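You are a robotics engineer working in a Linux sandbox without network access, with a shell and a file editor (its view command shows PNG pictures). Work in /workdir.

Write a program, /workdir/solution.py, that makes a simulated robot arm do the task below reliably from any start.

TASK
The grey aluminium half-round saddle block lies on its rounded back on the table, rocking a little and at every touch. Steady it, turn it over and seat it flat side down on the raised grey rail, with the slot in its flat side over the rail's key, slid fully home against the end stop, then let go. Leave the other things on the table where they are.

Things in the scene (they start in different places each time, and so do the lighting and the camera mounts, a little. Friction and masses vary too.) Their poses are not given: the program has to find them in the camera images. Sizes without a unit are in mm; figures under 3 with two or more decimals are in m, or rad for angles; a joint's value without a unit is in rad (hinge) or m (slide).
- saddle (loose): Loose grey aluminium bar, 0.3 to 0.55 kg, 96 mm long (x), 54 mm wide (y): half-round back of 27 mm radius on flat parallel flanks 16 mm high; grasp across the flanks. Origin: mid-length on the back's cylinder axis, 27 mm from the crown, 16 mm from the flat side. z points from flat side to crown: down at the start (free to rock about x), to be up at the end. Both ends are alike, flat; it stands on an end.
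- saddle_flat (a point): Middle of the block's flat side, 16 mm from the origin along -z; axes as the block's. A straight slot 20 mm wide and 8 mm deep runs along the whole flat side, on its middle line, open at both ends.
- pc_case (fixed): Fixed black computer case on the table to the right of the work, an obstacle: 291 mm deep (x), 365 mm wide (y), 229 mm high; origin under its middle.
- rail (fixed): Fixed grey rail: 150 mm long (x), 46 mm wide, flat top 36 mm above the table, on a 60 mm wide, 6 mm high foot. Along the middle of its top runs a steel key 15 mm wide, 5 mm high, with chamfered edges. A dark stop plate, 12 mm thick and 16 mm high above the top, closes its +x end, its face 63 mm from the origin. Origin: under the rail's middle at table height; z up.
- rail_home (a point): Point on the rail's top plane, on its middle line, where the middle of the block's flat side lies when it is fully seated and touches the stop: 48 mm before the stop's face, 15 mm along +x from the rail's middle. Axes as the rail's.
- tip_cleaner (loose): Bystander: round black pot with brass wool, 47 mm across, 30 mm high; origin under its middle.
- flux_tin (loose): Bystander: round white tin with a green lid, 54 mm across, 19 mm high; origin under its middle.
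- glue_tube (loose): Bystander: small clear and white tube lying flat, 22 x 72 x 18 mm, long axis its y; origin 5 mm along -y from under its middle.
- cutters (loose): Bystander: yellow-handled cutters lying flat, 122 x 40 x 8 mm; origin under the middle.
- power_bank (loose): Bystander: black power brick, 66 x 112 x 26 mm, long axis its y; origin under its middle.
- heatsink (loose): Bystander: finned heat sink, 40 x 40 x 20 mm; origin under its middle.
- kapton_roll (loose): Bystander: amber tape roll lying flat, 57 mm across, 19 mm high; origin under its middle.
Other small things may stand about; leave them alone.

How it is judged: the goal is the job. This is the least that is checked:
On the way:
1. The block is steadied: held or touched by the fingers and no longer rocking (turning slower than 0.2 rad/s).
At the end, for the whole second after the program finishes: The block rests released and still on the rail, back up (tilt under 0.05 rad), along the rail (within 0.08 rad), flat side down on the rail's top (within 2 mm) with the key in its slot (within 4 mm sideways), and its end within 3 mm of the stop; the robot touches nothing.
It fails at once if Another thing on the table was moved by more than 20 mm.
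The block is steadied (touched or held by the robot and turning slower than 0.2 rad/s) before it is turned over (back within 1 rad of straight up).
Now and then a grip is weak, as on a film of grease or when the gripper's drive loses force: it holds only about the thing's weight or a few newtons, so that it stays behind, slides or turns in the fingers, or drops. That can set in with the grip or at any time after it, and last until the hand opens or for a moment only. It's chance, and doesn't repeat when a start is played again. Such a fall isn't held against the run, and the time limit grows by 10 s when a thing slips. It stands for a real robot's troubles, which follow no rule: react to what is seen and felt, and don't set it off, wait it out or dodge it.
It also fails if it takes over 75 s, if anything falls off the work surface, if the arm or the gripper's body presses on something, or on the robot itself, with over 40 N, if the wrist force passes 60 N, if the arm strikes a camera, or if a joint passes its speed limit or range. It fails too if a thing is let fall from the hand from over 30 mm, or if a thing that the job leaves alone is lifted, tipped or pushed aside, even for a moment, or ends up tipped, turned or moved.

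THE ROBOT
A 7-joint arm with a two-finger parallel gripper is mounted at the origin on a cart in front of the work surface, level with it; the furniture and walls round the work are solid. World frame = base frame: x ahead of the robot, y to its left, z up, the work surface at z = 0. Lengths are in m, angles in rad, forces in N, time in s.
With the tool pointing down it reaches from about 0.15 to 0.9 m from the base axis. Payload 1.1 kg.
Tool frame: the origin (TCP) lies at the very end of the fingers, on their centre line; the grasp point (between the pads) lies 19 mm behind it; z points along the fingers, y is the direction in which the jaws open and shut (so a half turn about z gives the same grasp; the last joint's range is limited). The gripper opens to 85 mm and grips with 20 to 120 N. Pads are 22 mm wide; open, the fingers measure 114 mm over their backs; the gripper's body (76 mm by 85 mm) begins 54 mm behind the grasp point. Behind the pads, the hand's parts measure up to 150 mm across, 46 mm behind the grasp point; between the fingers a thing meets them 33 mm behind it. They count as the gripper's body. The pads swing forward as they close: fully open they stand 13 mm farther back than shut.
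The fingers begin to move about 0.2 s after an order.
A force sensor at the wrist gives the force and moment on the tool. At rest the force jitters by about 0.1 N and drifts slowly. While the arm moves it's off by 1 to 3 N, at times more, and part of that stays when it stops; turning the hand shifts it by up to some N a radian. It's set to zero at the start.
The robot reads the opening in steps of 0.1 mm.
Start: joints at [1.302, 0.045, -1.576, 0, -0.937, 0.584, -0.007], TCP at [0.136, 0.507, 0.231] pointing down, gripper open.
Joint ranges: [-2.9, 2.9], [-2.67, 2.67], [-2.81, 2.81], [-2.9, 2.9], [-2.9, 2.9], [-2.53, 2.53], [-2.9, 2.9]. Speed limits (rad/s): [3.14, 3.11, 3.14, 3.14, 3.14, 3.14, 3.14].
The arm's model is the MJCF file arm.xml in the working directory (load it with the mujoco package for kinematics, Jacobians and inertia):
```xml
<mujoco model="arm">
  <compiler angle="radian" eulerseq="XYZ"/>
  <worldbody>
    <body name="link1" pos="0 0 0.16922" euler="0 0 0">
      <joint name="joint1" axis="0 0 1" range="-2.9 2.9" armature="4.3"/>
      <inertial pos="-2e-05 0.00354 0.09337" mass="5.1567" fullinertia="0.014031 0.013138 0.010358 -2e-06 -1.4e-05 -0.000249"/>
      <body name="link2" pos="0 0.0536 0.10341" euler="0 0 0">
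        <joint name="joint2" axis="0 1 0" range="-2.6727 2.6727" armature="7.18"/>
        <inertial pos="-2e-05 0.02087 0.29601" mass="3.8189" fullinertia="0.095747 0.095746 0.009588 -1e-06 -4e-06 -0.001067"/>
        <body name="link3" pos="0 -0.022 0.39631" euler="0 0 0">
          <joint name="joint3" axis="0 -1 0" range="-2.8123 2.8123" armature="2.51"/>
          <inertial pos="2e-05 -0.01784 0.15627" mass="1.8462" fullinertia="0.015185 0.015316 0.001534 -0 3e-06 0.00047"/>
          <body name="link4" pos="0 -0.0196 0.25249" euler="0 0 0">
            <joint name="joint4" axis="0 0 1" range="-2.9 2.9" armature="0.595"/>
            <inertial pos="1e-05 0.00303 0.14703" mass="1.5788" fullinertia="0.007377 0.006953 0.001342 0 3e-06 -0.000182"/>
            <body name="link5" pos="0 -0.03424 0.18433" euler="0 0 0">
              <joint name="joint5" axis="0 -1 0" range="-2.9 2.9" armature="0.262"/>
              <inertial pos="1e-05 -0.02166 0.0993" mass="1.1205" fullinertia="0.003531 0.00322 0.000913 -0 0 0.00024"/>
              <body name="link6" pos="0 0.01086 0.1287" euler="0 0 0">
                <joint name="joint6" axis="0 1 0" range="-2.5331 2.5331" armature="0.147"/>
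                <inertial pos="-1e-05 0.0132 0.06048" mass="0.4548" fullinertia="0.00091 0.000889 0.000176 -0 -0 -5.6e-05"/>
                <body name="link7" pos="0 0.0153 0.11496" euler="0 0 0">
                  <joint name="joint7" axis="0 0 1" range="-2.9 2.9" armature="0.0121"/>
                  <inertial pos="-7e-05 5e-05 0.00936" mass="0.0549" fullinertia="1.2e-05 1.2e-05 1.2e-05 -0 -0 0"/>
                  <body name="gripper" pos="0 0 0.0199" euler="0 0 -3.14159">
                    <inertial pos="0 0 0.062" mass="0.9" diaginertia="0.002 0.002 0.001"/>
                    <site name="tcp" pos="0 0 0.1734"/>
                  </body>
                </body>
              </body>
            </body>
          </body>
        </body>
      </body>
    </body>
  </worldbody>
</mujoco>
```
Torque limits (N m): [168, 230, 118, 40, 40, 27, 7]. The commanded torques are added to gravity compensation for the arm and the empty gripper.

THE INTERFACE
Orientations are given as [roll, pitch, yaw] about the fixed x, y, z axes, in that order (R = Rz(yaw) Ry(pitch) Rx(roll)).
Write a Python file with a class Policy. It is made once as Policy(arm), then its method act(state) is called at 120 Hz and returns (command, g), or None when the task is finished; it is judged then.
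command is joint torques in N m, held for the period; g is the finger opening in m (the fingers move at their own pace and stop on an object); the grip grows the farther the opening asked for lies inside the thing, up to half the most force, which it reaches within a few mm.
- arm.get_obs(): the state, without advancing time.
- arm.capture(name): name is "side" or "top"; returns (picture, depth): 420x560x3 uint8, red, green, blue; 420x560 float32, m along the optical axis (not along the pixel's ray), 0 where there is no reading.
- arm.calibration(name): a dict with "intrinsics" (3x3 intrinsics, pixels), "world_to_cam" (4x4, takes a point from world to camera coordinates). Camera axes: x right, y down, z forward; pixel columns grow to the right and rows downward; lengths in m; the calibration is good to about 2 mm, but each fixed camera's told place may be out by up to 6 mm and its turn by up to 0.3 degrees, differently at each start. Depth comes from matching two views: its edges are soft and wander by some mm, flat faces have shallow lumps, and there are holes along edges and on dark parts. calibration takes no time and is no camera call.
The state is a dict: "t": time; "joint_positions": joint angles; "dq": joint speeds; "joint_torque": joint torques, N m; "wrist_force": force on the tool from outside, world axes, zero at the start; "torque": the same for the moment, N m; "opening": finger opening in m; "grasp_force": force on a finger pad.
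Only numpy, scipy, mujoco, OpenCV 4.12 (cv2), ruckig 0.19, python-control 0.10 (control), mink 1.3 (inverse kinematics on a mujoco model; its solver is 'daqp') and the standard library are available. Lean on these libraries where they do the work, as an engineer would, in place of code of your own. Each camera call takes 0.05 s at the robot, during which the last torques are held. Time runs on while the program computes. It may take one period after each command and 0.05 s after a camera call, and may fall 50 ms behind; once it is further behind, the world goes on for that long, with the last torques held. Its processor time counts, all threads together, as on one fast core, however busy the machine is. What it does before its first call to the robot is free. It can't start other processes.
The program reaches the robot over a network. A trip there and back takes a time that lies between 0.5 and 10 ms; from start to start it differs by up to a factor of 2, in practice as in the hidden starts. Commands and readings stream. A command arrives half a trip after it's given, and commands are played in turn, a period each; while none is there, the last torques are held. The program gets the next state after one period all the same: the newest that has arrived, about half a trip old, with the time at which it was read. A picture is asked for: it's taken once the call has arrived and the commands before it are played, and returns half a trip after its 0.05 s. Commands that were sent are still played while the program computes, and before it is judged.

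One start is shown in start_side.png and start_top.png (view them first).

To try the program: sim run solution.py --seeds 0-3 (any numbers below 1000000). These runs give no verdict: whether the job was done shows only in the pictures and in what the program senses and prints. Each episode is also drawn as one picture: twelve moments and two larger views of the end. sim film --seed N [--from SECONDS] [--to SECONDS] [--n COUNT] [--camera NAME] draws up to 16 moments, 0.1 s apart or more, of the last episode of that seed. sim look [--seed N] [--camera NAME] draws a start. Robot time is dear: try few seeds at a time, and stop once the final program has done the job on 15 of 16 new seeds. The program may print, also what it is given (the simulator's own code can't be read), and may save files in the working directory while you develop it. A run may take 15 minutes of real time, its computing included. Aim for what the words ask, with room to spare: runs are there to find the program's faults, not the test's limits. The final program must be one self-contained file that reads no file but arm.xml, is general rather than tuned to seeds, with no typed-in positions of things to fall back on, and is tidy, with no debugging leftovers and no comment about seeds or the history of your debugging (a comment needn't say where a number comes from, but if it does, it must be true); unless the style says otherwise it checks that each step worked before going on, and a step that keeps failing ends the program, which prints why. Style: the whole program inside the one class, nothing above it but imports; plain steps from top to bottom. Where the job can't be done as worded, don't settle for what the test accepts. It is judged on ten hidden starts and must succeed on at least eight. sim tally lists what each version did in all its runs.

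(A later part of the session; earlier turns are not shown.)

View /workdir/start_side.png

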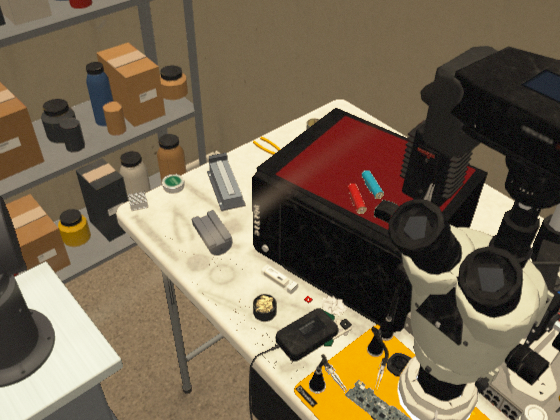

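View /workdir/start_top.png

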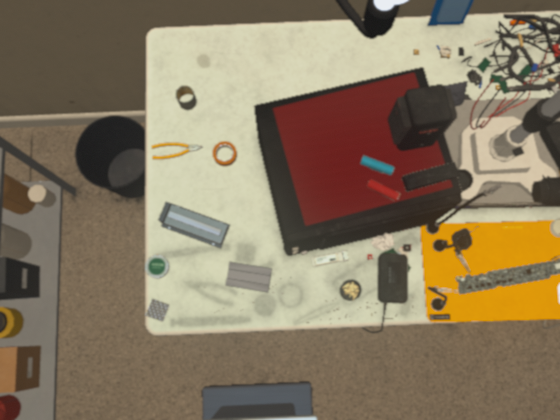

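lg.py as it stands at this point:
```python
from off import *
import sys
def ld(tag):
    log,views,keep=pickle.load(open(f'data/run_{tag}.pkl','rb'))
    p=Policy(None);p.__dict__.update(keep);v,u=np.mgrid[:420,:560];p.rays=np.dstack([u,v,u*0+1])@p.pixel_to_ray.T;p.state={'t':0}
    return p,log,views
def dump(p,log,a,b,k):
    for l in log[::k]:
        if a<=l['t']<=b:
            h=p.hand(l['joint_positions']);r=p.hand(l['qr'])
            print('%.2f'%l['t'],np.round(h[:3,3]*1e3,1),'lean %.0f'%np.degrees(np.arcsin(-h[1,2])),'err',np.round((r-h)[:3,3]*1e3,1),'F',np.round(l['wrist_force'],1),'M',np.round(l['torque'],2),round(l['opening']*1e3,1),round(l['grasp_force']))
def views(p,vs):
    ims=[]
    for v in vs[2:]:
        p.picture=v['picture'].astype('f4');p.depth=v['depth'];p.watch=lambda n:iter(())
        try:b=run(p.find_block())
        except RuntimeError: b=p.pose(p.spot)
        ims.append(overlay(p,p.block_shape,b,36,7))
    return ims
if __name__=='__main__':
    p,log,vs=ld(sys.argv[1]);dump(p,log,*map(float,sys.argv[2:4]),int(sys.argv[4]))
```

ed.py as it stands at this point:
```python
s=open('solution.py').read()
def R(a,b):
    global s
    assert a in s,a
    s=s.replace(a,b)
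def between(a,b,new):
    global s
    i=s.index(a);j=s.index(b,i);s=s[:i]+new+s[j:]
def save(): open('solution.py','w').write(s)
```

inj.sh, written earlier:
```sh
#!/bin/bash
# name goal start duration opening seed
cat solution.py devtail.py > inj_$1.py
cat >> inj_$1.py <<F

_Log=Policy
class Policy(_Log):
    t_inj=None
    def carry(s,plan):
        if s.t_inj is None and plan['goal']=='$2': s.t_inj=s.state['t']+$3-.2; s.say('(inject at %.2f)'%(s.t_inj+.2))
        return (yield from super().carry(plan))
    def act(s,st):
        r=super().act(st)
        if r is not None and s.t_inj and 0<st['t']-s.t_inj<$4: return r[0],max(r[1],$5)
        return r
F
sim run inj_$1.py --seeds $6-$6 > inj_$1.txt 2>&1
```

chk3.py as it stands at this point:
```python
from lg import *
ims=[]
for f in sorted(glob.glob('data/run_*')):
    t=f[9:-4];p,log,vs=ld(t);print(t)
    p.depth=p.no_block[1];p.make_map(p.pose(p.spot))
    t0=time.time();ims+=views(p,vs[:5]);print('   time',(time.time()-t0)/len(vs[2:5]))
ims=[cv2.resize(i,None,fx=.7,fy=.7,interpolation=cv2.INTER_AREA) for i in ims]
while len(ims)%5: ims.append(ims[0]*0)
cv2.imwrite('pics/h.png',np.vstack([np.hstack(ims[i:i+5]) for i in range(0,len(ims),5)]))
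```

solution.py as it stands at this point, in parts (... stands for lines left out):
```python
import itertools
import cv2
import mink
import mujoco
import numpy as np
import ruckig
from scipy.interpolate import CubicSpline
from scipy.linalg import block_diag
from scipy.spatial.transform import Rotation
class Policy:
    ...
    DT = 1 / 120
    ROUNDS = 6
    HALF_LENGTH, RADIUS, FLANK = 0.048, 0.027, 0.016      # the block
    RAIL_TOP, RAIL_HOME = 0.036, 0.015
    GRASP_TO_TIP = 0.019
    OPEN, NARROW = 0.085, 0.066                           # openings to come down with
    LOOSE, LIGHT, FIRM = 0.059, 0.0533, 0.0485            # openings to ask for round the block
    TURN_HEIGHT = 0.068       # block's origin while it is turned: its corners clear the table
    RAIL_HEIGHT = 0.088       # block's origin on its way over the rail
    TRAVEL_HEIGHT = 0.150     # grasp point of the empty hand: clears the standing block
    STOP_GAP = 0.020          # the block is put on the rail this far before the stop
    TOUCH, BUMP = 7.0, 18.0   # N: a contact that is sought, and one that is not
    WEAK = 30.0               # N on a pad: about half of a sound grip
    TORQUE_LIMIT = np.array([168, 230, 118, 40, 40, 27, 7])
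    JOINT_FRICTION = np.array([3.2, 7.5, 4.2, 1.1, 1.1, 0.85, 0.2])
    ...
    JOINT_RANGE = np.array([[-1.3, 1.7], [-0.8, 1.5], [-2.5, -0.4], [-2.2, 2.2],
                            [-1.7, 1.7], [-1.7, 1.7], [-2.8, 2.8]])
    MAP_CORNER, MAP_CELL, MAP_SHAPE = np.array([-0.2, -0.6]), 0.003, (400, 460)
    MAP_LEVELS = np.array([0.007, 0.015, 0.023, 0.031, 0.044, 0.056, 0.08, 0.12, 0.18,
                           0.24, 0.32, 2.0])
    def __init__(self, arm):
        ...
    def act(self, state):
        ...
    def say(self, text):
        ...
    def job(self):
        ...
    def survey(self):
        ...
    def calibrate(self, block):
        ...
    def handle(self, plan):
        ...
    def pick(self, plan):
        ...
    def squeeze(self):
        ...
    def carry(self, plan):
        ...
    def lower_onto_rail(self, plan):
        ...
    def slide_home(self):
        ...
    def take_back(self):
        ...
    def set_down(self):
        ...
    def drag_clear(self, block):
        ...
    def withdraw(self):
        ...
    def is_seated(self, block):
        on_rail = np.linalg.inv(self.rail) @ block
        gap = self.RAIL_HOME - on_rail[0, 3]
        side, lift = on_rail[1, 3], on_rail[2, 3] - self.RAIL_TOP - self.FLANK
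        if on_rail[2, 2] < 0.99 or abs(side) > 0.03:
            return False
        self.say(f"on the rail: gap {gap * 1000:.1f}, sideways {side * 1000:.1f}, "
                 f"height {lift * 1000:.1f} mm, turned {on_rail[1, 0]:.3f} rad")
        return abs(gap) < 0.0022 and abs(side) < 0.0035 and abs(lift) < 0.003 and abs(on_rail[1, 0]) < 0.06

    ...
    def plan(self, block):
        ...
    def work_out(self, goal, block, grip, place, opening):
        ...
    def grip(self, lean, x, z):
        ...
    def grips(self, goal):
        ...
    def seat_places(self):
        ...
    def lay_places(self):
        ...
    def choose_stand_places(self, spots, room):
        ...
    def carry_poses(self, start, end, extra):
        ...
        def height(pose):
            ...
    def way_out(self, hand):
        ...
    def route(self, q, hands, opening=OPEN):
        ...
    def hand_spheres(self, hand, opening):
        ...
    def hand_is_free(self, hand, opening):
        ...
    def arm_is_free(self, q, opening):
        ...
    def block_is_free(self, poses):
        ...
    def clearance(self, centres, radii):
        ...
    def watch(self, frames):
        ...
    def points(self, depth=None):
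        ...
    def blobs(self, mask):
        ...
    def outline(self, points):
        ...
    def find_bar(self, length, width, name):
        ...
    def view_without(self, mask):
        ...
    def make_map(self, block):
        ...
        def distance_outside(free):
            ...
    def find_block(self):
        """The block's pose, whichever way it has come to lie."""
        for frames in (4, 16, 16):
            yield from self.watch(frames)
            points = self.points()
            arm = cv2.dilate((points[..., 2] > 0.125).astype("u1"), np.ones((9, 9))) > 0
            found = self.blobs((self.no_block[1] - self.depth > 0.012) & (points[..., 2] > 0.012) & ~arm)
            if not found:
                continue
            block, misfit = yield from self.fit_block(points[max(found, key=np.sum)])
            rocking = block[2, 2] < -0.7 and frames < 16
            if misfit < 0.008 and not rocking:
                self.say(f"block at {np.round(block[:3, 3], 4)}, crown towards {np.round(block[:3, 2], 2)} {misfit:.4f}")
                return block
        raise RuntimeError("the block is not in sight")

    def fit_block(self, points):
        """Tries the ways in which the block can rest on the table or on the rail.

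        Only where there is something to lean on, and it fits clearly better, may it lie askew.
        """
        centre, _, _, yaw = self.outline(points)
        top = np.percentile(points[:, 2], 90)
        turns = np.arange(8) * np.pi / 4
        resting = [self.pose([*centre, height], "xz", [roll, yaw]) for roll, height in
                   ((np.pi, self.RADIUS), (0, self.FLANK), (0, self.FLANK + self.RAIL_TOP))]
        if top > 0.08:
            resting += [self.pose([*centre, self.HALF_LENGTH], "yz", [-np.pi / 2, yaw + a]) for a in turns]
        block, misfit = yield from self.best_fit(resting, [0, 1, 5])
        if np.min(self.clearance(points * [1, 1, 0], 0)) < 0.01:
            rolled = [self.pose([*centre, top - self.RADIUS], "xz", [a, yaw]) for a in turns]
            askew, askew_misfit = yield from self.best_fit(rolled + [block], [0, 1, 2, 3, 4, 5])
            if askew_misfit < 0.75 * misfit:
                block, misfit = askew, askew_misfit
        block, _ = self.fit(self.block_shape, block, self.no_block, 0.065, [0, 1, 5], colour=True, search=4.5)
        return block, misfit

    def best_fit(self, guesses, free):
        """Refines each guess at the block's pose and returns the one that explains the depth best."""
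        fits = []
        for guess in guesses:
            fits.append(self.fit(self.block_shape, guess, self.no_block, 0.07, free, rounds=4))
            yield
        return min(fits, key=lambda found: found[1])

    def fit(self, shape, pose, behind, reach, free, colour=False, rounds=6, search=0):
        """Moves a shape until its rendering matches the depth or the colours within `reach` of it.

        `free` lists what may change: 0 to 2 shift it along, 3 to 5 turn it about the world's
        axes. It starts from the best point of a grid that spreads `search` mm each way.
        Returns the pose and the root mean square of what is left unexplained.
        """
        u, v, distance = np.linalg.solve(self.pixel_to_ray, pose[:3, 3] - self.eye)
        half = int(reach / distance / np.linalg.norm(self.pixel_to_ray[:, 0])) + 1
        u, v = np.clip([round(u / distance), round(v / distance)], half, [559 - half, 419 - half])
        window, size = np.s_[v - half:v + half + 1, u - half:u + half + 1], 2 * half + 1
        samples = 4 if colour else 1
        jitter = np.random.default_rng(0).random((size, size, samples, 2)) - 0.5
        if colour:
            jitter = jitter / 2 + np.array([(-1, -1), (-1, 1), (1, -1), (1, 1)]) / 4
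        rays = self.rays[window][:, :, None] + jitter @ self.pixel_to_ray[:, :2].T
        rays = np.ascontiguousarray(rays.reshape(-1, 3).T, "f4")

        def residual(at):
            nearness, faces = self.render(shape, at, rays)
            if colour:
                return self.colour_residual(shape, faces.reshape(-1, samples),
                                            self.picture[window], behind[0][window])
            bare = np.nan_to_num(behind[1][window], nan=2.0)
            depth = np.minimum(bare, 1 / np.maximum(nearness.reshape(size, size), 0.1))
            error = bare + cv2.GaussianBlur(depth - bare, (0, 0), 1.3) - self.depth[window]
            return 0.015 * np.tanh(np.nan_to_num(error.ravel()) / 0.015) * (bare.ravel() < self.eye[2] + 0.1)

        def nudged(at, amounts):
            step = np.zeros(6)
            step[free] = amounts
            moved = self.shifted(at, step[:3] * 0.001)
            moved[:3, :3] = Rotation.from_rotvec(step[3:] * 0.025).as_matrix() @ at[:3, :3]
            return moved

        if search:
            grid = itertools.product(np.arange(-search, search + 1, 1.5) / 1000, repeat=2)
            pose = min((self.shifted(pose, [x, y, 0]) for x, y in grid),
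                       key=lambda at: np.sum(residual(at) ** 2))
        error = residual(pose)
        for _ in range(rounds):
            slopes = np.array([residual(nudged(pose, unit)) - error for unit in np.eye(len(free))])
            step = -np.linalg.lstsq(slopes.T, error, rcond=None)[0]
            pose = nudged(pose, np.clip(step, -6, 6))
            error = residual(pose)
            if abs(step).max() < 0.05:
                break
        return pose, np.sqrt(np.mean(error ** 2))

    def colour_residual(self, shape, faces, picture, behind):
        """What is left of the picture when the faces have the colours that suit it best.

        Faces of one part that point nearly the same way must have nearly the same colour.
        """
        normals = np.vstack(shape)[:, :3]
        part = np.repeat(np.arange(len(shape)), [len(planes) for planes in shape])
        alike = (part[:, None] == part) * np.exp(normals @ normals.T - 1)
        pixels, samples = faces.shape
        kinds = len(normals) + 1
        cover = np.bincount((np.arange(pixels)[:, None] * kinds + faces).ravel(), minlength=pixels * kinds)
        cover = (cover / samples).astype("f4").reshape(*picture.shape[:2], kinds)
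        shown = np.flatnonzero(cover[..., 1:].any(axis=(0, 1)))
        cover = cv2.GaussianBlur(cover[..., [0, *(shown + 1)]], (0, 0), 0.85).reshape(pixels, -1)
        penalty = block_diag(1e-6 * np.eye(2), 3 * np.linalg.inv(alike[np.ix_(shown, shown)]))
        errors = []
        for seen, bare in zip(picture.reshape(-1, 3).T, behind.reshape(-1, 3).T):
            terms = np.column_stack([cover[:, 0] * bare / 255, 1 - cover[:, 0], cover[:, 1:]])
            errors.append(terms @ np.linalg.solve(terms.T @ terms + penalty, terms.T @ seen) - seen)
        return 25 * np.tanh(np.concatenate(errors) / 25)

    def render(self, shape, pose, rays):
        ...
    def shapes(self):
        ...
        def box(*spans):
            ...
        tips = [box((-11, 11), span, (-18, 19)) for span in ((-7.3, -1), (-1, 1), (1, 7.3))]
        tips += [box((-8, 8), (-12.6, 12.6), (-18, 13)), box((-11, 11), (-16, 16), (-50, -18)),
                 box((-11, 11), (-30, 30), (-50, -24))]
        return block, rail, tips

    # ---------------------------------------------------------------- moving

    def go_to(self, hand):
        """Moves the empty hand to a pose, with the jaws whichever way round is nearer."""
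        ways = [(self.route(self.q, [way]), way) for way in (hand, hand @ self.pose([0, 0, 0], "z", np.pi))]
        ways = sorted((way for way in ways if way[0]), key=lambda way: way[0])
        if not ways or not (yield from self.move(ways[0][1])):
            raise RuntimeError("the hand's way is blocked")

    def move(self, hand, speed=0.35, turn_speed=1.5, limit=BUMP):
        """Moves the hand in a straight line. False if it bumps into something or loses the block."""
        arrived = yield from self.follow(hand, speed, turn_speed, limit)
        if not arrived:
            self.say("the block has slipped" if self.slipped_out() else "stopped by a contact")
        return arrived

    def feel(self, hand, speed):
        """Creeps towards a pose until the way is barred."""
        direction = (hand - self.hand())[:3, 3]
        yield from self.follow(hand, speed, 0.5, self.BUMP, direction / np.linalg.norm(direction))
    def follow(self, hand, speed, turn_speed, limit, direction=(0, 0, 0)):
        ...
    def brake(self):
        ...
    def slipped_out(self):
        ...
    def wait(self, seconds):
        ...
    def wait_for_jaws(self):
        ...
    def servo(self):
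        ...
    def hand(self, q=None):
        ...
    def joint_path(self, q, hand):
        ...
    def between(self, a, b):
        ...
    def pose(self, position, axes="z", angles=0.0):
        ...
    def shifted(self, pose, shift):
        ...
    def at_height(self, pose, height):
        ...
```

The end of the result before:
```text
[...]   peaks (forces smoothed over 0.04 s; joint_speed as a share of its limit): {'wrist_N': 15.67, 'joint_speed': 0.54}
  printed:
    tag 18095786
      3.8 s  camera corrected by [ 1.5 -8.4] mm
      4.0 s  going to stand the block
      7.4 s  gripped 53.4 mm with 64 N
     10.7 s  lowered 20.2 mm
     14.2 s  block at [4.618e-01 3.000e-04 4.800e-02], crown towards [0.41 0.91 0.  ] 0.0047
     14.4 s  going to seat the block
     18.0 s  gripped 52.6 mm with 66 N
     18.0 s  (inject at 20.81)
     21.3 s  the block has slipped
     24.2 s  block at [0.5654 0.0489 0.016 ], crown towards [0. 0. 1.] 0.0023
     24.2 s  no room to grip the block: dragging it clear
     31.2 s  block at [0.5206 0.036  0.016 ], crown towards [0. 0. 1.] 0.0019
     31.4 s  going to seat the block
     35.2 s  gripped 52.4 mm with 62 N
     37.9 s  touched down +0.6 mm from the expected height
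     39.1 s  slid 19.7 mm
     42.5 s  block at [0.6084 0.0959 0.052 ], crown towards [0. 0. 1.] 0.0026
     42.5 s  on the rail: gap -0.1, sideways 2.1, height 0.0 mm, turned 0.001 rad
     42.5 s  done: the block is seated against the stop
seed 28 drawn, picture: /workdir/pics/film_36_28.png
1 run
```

```bash
cd /workdir; cat > st.py <<'E'
from lg import *
p,log,vs=ld('17756786');v=vs[2];p.picture=v['picture'].astype('f4');p.depth=v['depth']
P=p.points();m=max(p.blobs((p.no_block[1]-p.depth>.012)&(P[...,2]>.012)&(P[...,2]<.11)&(P[...,1]<.1)),key=np.sum)
c,_,_,y=p.outline(P[m]);print(c,y,np.percentile(P[m,2],90))
for a in np.arange(8)*np.pi/4:
    g=p.pose([*c,.048],'yz',[-np.pi/2,y+a]);T,e=p.fit(p.block_shape,g,p.no_block,.07,[0,1,5],rounds=4)
    T2,e2=p.fit(p.block_shape,T,p.no_block,.05,[0,1,5],colour=True,rounds=4)
    print(g[:2,2],T[:2,3],T[:2,2],'%.4f'%e,T2[:2,3],T2[:2,2],'%.2f'%e2)
T=p.pose([.478,.017,.048],'yz',[-np.pi/2,np.arctan2(-.95,-.32)])
u,vv,w=np.linalg.solve(p.pixel_to_ray,T[:3,3]-p.eye);u,vv=round(u/w),round(vv/w);W=np.s_[vv-25:vv+25,u-25:u+25]
n,f=p.render(p.block_shape,T,p.rays[W].reshape(-1,3).T.astype('f4'));d=np.minimum(p.no_block[1][W],1/np.maximum(n.reshape(50,50),.1))
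o=[]
for D in (cv2.GaussianBlur(d,(0,0),1.3),p.depth[W]):
    z=p.eye[2]+D*p.rays[W][...,2];h=cv2.applyColorMap(np.clip(np.nan_to_num(z+.01)/.115*255,0,255).astype('u1'),cv2.COLORMAP_TURBO);o.append(cv2.resize(h,None,fx=10,fy=10,interpolation=0));print(np.round(z[20]*1e3))
cv2.imwrite('pics/h.png',np.hstack(o+[overlay(p,p.block_shape,T,25,10)]))
E
python st.py
```

View /workdir/pics/h.png

```text
[0.486 0.025] 2.7320896912029413 0.09574646024246625
[ 0.9173 -0.3982] [0.4839 0.0261] [ 0.826  -0.5637] 0.0053 [0.4807 0.0244] [ 0.8428 -0.5382] 10.48
[0.9302 0.3671] [0.4847 0.0229] [0.8193 0.5734] 0.0051 [0.4825 0.0198] [0.6552 0.7555] 9.43
[0.3982 0.9173] [0.4832 0.0206] [0.2491 0.9685] 0.0048 [0.4804 0.0167] [0.2029 0.9792] 8.24
[-0.3671  0.9302] [0.4869 0.0243] [-0.3832  0.9237] 0.0055 [0.4863 0.0202] [-0.4508  0.8926] 10.89
[-0.9173  0.3982] [0.488  0.0232] [-0.9787  0.2052] 0.0047 [0.488  0.0206] [-0.9951  0.0986] 9.67
[-0.9302 -0.3671] [0.4874 0.0244] [-0.8786 -0.4775] 0.0048 [0.4895 0.0237] [-0.86   -0.5103] 9.30
[-0.3982 -0.9173] [0.4876 0.0259] [-0.2925 -0.9563] 0.0050 [0.4874 0.0279] [-0.4153 -0.9097] 9.48
[ 0.3671 -0.9302] [0.485  0.0274] [ 0.3343 -0.9425] 0.0050 [0.4834 0.0259] [ 0.3071 -0.9517] 9.80
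[-0. -0. -0. -0. -0. -0. -0.  0.  0.  2. 10. 31. 59. 82. 93. 95. 96. 96. 96. 96. 96. 96. 96. 96. 96. 96. 96. 95. 92. 88. 85. 84. 81. 73. 56. 35. 17.  6.  2.  0.  0.  0.  0.  0.  0.  0.  0. -0. -0.
 -0.]
[-3. -2. -2. -3. -1. -1. -3. -2. -1.  1.  5. 17. 44. 76. 90. 96. 93. 95. 91. 97. 93. 93. 95. 95. 95. 93. 95. 94. 94. 96. 93. 92. 90. 89. 77. 59. 34. 14.  6.  1.  1.  2. -1. -1.  1.  0. -1. -1. -0.
  1.]
```

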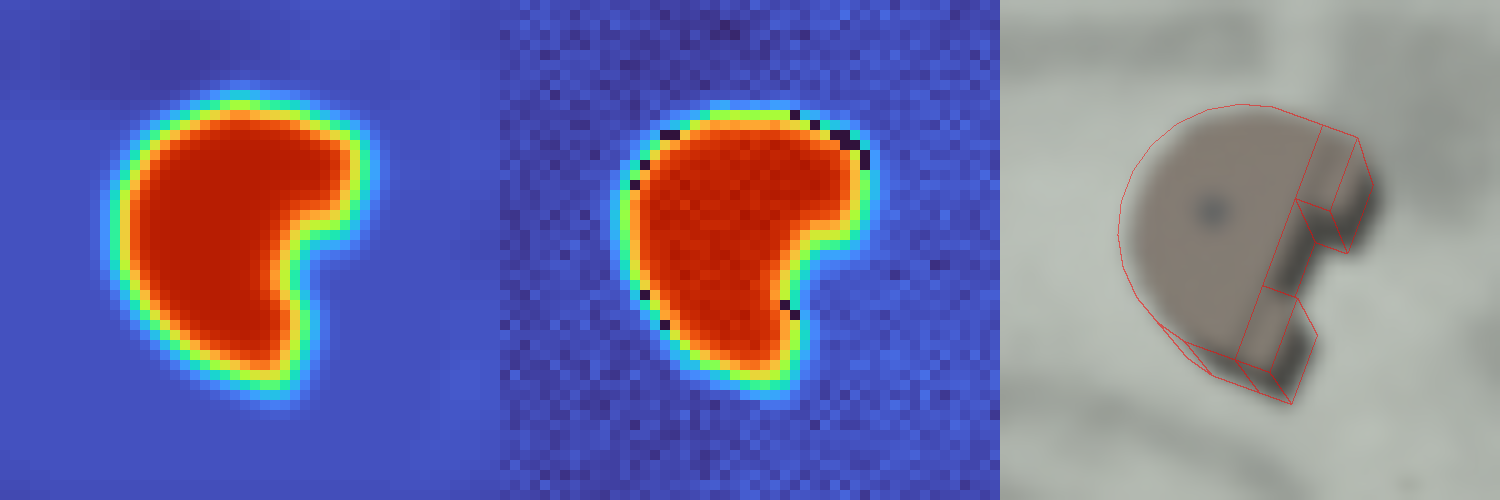

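```bash
cd /workdir; python - <<'E'
from ed import *
R("return 0.015 * np.tanh(np.nan_to_num(error.ravel()) / 0.015) * (bare.ravel() < self.eye[2] + 0.1)","return np.nan_to_num(error.ravel()) * (bare.ravel() < self.eye[2] + 0.1)")
R("return 25 * np.tanh(np.concatenate(errors) / 25)","return np.concatenate(errors)")
between("        if search:\n","    def colour_residual",'''        def weights(error):
            return np.maximum(abs(error) / (12 if colour else 0.008), 1) ** -0.5

        def misfit(error):
            return np.sqrt(np.mean((weights(error) * error) ** 2))

        if search:
            grid = itertools.product(np.arange(-search, search + 1, 1.5) / 1000, repeat=2)
            pose = min((self.shifted(pose, [x, y, 0]) for x, y in grid), key=lambda at: misfit(residual(at)))
        error = residual(pose)
        for _ in range(rounds):
            slopes = np.array([residual(nudged(pose, unit)) - error for unit in np.eye(len(free))])
            step = -np.linalg.lstsq((slopes * weights(error)).T, error * weights(error), rcond=None)[0]
            pose = nudged(pose, np.clip(step, -6, 6))
            error = residual(pose)
            if abs(step).max() < 0.05:
                break
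        return pose, misfit(error)

''')
R("the root mean square of what is left unexplained","its misfit, a root mean square with outliers weighted down")
R("free, rounds=4))","free))")
R("colour=False, rounds=6, search=0","colour=False, search=0")
R("for _ in range(rounds):","for _ in range(7):")
save()
E
cat > chk4.py <<'E'
from lg import *
ims=[]
for f in sorted(glob.glob('data/run_*')):
    t=f[9:-4];p,log,vs=ld(t)
    p.depth=p.no_block[1];p.make_map(p.pose(p.spot));p.say=lambda s:None
    rec=[]
    def bf(guesses,free):
        fits=sorted([p.fit(p.block_shape,g,p.no_block,.07,free) for g in guesses],key=lambda f:f[1])
        oth=[f[1] for f in fits if f[0][:3,2]@fits[0][0][:3,2]<.93 or abs(f[0][2,3]-fits[0][0][2,3])>.01]
        rec.append('%.1f/%.1f'%(fits[0][1]*1e3,min(oth)*1e3));yield;return fits[0]
    p.best_fit=bf
    v=vs[1];p.picture=v['picture'].astype('f4');p.depth=v['depth'];e=p.eye;p.eye=v['eye']
    nh=vs[0]['picture'].astype('f4'),vs[0]['depth'];tips=p.hand(v['q'])
    a,_=p.fit(p.tips_shape,tips,nh,.022,[0,1]);b,r=p.fit(p.tips_shape,a,nh,.022,[0,1],colour=True,search=6)
    s=f"{t} tips depth-col {np.round((a-b)[:2,3]*1e3,1)} new-old {np.round(((tips-b)[:2,3]-(e-p.eye)[:2])*1e3,1)} {r:.0f}|";p.eye=e
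    for v in vs[2:5]:
        p.picture=v['picture'].astype('f4');p.depth=v['depth'];p.watch=lambda n:iter(());rec.clear()
        try:b=run(p.find_block())
        except RuntimeError: s+=' FAIL';continue
        s+=f" z{b[2,3]*1e3:.0f} {rec[:2]}"
        if abs(b[2,3]-.052)<.001: s+=str(np.round((np.linalg.inv(p.rail)@b)[:2,3]*1e3-[15,0],1))
        if abs(b[2,3]-.048)<.001: ims.append(overlay(p,p.block_shape,b,22,6))
    print(s)
while len(ims)%7: ims.append(ims[0]*0)
cv2.imwrite('pics/h.png',np.vstack([np.hstack(ims[i:i+7]) for i in range(0,len(ims),7)]))
E
python chk4.py
```

View /workdir/pics/h.png

```text
15698541 tips depth-col [2.3 1.2] new-old [4.8 0.5] 8| z48 ['2.6/5.3'] z52 ['3.0/8.2', '2.6/2.7'][0.4 1.6]
15698542 tips depth-col [ 0.1 -1.5] new-old [0.4 0.4] 8| z48 ['2.4/5.6'] z52 ['2.7/8.3', '2.6/2.6'][-1.   0.5]
15932715 tips depth-col [ 0.2 -0.6] new-old [0.1 0.5] 8| z48 ['3.0/5.6'] z52 ['2.5/8.3', '2.4/2.6'][0.4 1.6] z52 ['2.4/8.3', '2.4/2.5'][-0.7  2.9]
15932790 tips depth-col [-0.6  0.5] new-old [0.1 0.3] 8| z48 ['2.6/5.3'] z16 ['2.3/4.4'] z16 ['2.3/4.5']
15932858 tips depth-col [0.2 0.6] new-old [0.1 0.1] 8| z48 ['3.3/5.3'] z16 ['2.5/4.7']
15933132 tips depth-col [-0.3  0.7] new-old [0.1 0.2] 8| z48 ['2.4/5.7'] z52 ['2.6/8.5', '2.3/2.5'][-0.7 -0.2]
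16060050 tips depth-col [-0.2 -0.2] new-old [0.2 0.1] 7| z48 ['2.7/5.3'] z48 ['2.2/4.9'] z52 ['2.7/8.4', '2.6/2.7'][0.1 1.7]
16082510 tips depth-col [-0.   0.1] new-old [0.1 0.1] 9| z48 ['2.6/5.4'] z52 ['3.1/8.2', '2.8/2.9'][0.3 0.9]
16544436 tips depth-col [-0.8  0.4] new-old [0.1 0. ] 8| z48 ['2.6/5.0'] z52 ['2.6/8.2', '2.3/2.6'][0.5 0. ]
16544447 tips depth-col [ 0.2 -0.8] new-old [ 0.  -0.1] 8| z48 ['2.7/5.5'] z52 ['2.6/8.3', '2.5/2.5'][0.3 1.2]
16544595 tips depth-col [-0.6  0.2] new-old [0.1 0.3] 8| z48 ['2.7/5.9'] z52 ['2.1/8.4', '2.2/2.2'][0.3 0.8]
16681574 tips depth-col [-1.3  1.1] new-old [0.2 0.4] 7| z27 ['2.3/3.7', '2.3/3.7'] z27 ['2.1/3.6', '2.1/3.6'] z48 ['2.5/5.2']
16813041 tips depth-col [0.1 0.1] new-old [0.1 0. ] 7| z48 ['2.2/5.7'] z16 ['2.2/4.3'] z52 ['2.6/8.1', '2.4/2.5'][-0.6  1.1]
16930647 tips depth-col [-0.9  1.3] new-old [0.1 0.1] 7| z48 ['2.3/5.2'] z52 ['2.7/7.7', '2.3/2.4'][-21.5   9.3] z52 ['2.8/7.9', '2.5/2.5'][0.6 2.7]
17055423 tips depth-col [0.2 0.4] new-old [0.1 0.2] 7| z48 ['2.6/5.6'] z16 ['2.0/4.4'] z52 ['2.8/8.4', '2.6/2.6'][-0.2  0.4]
17216746 tips depth-col [0.3 1. ] new-old [0.2 0.1] 9| z48 ['2.6/5.4'] z16 ['2.3/4.2'] z52 ['3.1/8.1', '2.6/2.7'][0.3 1.1]
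17331870 tips depth-col [2.1 0.1] new-old [-0.   0.3] 6| z48 ['2.6/5.7'] z16 ['2.4/4.6']
17440110 tips depth-col [1.1 1.1] new-old [ 0.1 -0. ] 8| z48 ['2.8/5.5'] z52 ['2.5/8.4', '2.4/2.8'][-17.4   2.7] z52 ['2.6/8.3', '2.6/2.6'][0.4 1.8]
17579199 tips depth-col [-1.3  0.7] new-old [0.  0.3] 7| z48 ['2.8/5.5'] z52 ['2.3/8.2', '2.2/2.3'][-21.4   1.4] z50 ['3.1/7.9', '2.3/2.5']
17756786 tips depth-col [2.4 0.5] new-old [-0.   0.3] 6| z48 ['2.7/5.6'] z48 ['3.3/5.2'] z16 ['2.4/4.3']
17894287 tips depth-col [1.4 2.1] new-old [0.1 0. ] 8| z48 ['2.8/5.0'] z52 ['2.6/8.2', '2.4/2.5'][0.5 1.1]
17984415 tips depth-col [-0. -1.] new-old [0.1 0.1] 8| z48 ['2.8/5.6'] z16 ['2.5/4.7'] z52 ['2.5/8.5', '2.4/2.5'][0.4 0.8]
18095786 tips depth-col [-0.8  0.4] new-old [0.1 0.2] 7| z48 ['2.6/5.5'] z16 ['2.4/4.7', '2.3/2.5'] z16 ['2.0/4.2']
```

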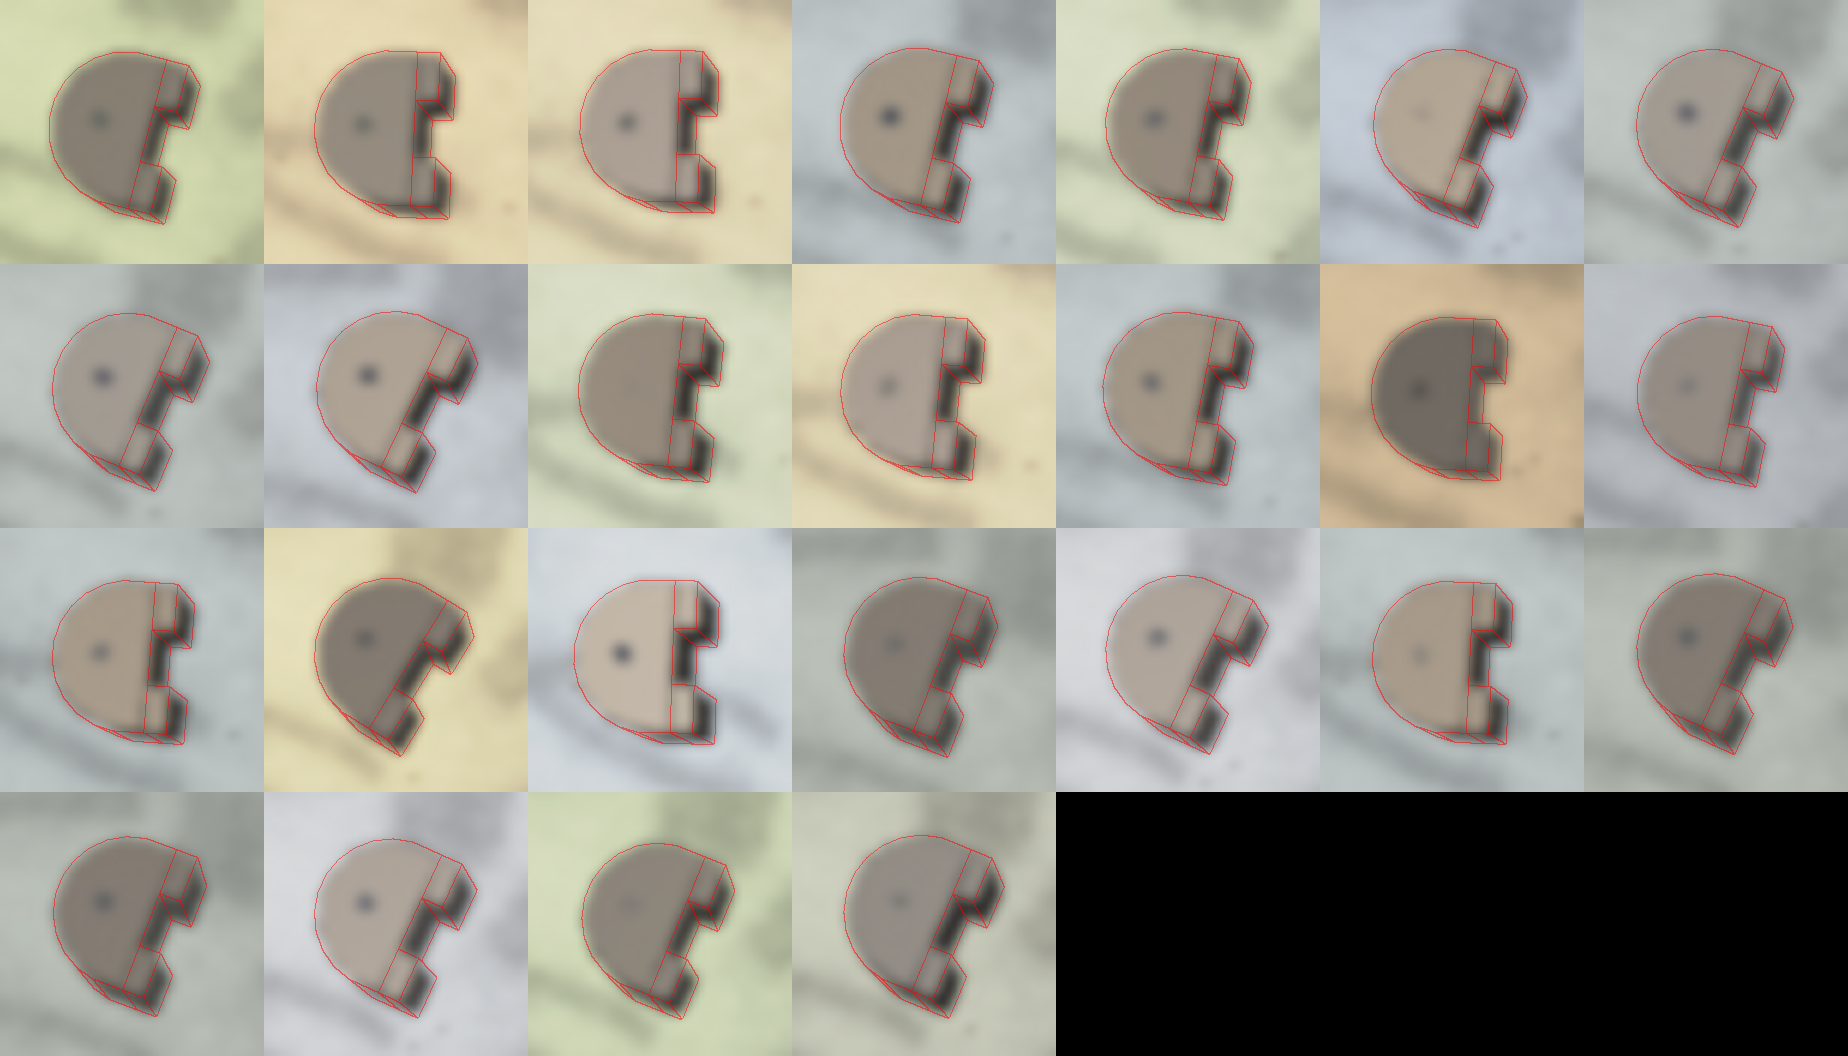

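```bash
cd /workdir; python - <<'E'
from ed import *
R('''            if askew_misfit < 0.75 * misfit:
                block, misfit = askew, askew_misfit
''','''            # From above, a roll of the round back hardly shows: assume none unless it does.
            roll = np.arctan2(askew[2, 1], askew[2, 2])
            upright = yield from self.best_fit([askew @ self.pose([0, 0, 0], "x", -roll)], [0, 1, 2, 5])
            if upright[1] < 1.2 * askew_misfit:
                askew, askew_misfit = upright
            other_height = abs(askew[2, 3] - block[2, 3]) > 0.0035
            if askew_misfit < (0.85 if other_height else 0.6) * misfit:
                block, misfit = askew, askew_misfit
''')
R('''{np.round(block[:3, 3], 4)}, crown towards {np.round(block[:3, 2], 2)} {misfit:.4f}")''','''{np.round(block[:3, 3] * 1000)} mm, crown towards {np.round(block[:3, 2], 2)}")''')
R("misfit < 0.008 and","misfit < 0.006 and")
between("    def go_to","    def move(",'''    def go_to(self, hand):
        """Moves the empty hand to a pose, straight or over the top, with the jaws either way round."""
        ends = hand, hand @ self.pose([0, 0, 0], "z", np.pi)
        for via in ([], [self.shifted(self.hand(), [0, 0, 0.1])]):
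            travels = [self.route(self.q, via + [end]) or np.inf for end in ends]
            if min(travels) < np.inf:
                for step in via + [ends[np.argmin(travels)]]:
                    if not (yield from self.move(step)):
                        raise RuntimeError("the empty hand has run into something")
                return
        raise RuntimeError("the hand's way is blocked")

''')
R('''        self.say(f"on the rail: gap {gap * 1000:.1f}, sideways {side * 1000:.1f}, "
                 f"height {lift * 1000:.1f} mm, turned {on_rail[1, 0]:.3f} rad")
''','''        self.say(f"on the rail: gap {gap * 1000:.1f} mm, sideways {side * 1000:.1f} mm, "
                 f"turned {on_rail[1, 0]:.3f} rad")
''')
save()
E
python chk4.py | cut -d'|' -f2 | grep -vE "z48 \['[0-9./]+'\]$" | grep -E "z(4[^8]|5[^2]|FAIL)"
cat solution.py devtail.py > inj_R.py; cat >> inj_R.py <<'E'

_Log=Policy
class Policy(_Log):
    n=0
    def plan(s,block):
        s.n+=1
        if s.n==1:
            for g in s.grips('lay')[1:]:
                p=yield from s.work_out('lay',block,g,s.lay_places()[0]@s.pose([0,0,0],'z',1.2),s.NARROW)
                if p: return p
        if s.n==2:
            for g in s.grips('stand'):
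                for a in (2.0,-2.0,1.6):
                    p=yield from s.work_out('stand',block,g,s.stand_places[0]@s.pose([0,0,0],'x',a),s.OPEN)
                    if p: return p
        return (yield from super().plan(block))
E
sim run inj_R.py --seeds 30-30; ./inj.sh A seat 0.2 0.3 0.056 31; cat inj_A.txt
```

```text
seed 30: stopped at 24.22 s: the arm or the gripper's body pressed on something with over 40 N (arm wrist1 on pc_case_c0) (24.22 s, 0.86 s of it while the program computed)
  peaks (forces smoothed over 0.04 s; joint_speed as a share of its limit): {'wrist_N': 20.54, 'joint_speed': 0.38}
  printed:
    tag 18386375
      3.9 s  camera corrected by [5.2 1.4] mm
      4.1 s  going to lay the block
      7.6 s  gripped 51.6 mm with 63 N
     11.1 s  lowered 40.1 mm
     15.8 s  block at [478.  14.  27.] mm, crown towards [-0. -0. -1.]
     16.0 s  going to stand the block
     21.5 s  gripped 53.1 mm with 63 N
seed 30 drawn, picture: /workdir/pics/film_37_30.png
1 run
seed 31: ran (36.38 s, 1.05 s of it while the program computed)
  peaks (forces smoothed over 0.04 s; joint_speed as a share of its limit): {'wrist_N': 8.18, 'joint_speed': 0.53}
  printed:
    tag 18492991
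      3.7 s  camera corrected by [-4.7 -3.9] mm
      3.8 s  going to stand the block
      7.2 s  gripped 53.5 mm with 33 N
     10.4 s  lowered 20.4 mm
     14.0 s  block at [478.  18.  48.] mm, crown towards [0.36 0.93 0.  ]
     14.1 s  going to seat the block
     17.7 s  gripped 52.6 mm with 66 N
     17.7 s  (inject at 17.89)
     18.1 s  the grip has gone weak
     18.1 s  taking the block back to the table
     18.3 s  lowered 0.2 mm
     21.4 s  block at [478.  15.  48.] mm, crown towards [0.37 0.93 0.  ]
     21.6 s  going to seat the block
     25.2 s  gripped 52.6 mm with 66 N
     29.9 s  touched down -0.1 mm from the expected height
     31.1 s  slid 22.0 mm
     34.8 s  block at [625.  67.  52.] mm, crown towards [0. 0. 1.]
     34.8 s  on the rail: gap -0.4 mm, sideways 0.5 mm, turned 0.000 rad
     34.8 s  done: the block is seated against the stop
seed 31 drawn, picture: /workdir/pics/film_38_31.png
1 run
Traceback (most recent call last):
  File "/workdir/chk4.py", line 18, in <module>
    try:b=run(p.find_block())
          ~~~^^^^^^^^^^^^^^^^
  File "/workdir/off.py", line 14, in run
    while 1: next(g)
             ~~~~^^^
  File "/workdir/solution.py", line 521, in find_block
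    block, misfit = yield from self.fit_block(points[max(found, key=np.sum)])
                    ^^^^^^^^^^^^^^^^^^^^^^^^^^^^^^^^^^^^^^^^^^^^^^^^^^^^^^^^^
  File "/workdir/solution.py", line 546, in fit_block
    upright = yield from self.best_fit([askew @ self.pose([0, 0, 0], "x", -roll)], [0, 1, 2, 5])
              ^^^^^^^^^^^^^^^^^^^^^^^^^^^^^^^^^^^^^^^^^^^^^^^^^^^^^^^^^^^^^^^^^^^^^^^^^^^^^^^^^^
  File "/workdir/chk4.py", line 10, in bf
    rec.append('%.1f/%.1f'%(fits[0][1]*1e3,min(oth)*1e3));yield;return fits[0]
                                           ~~~^^^^^
ValueError: min() iterable argument is empty
```

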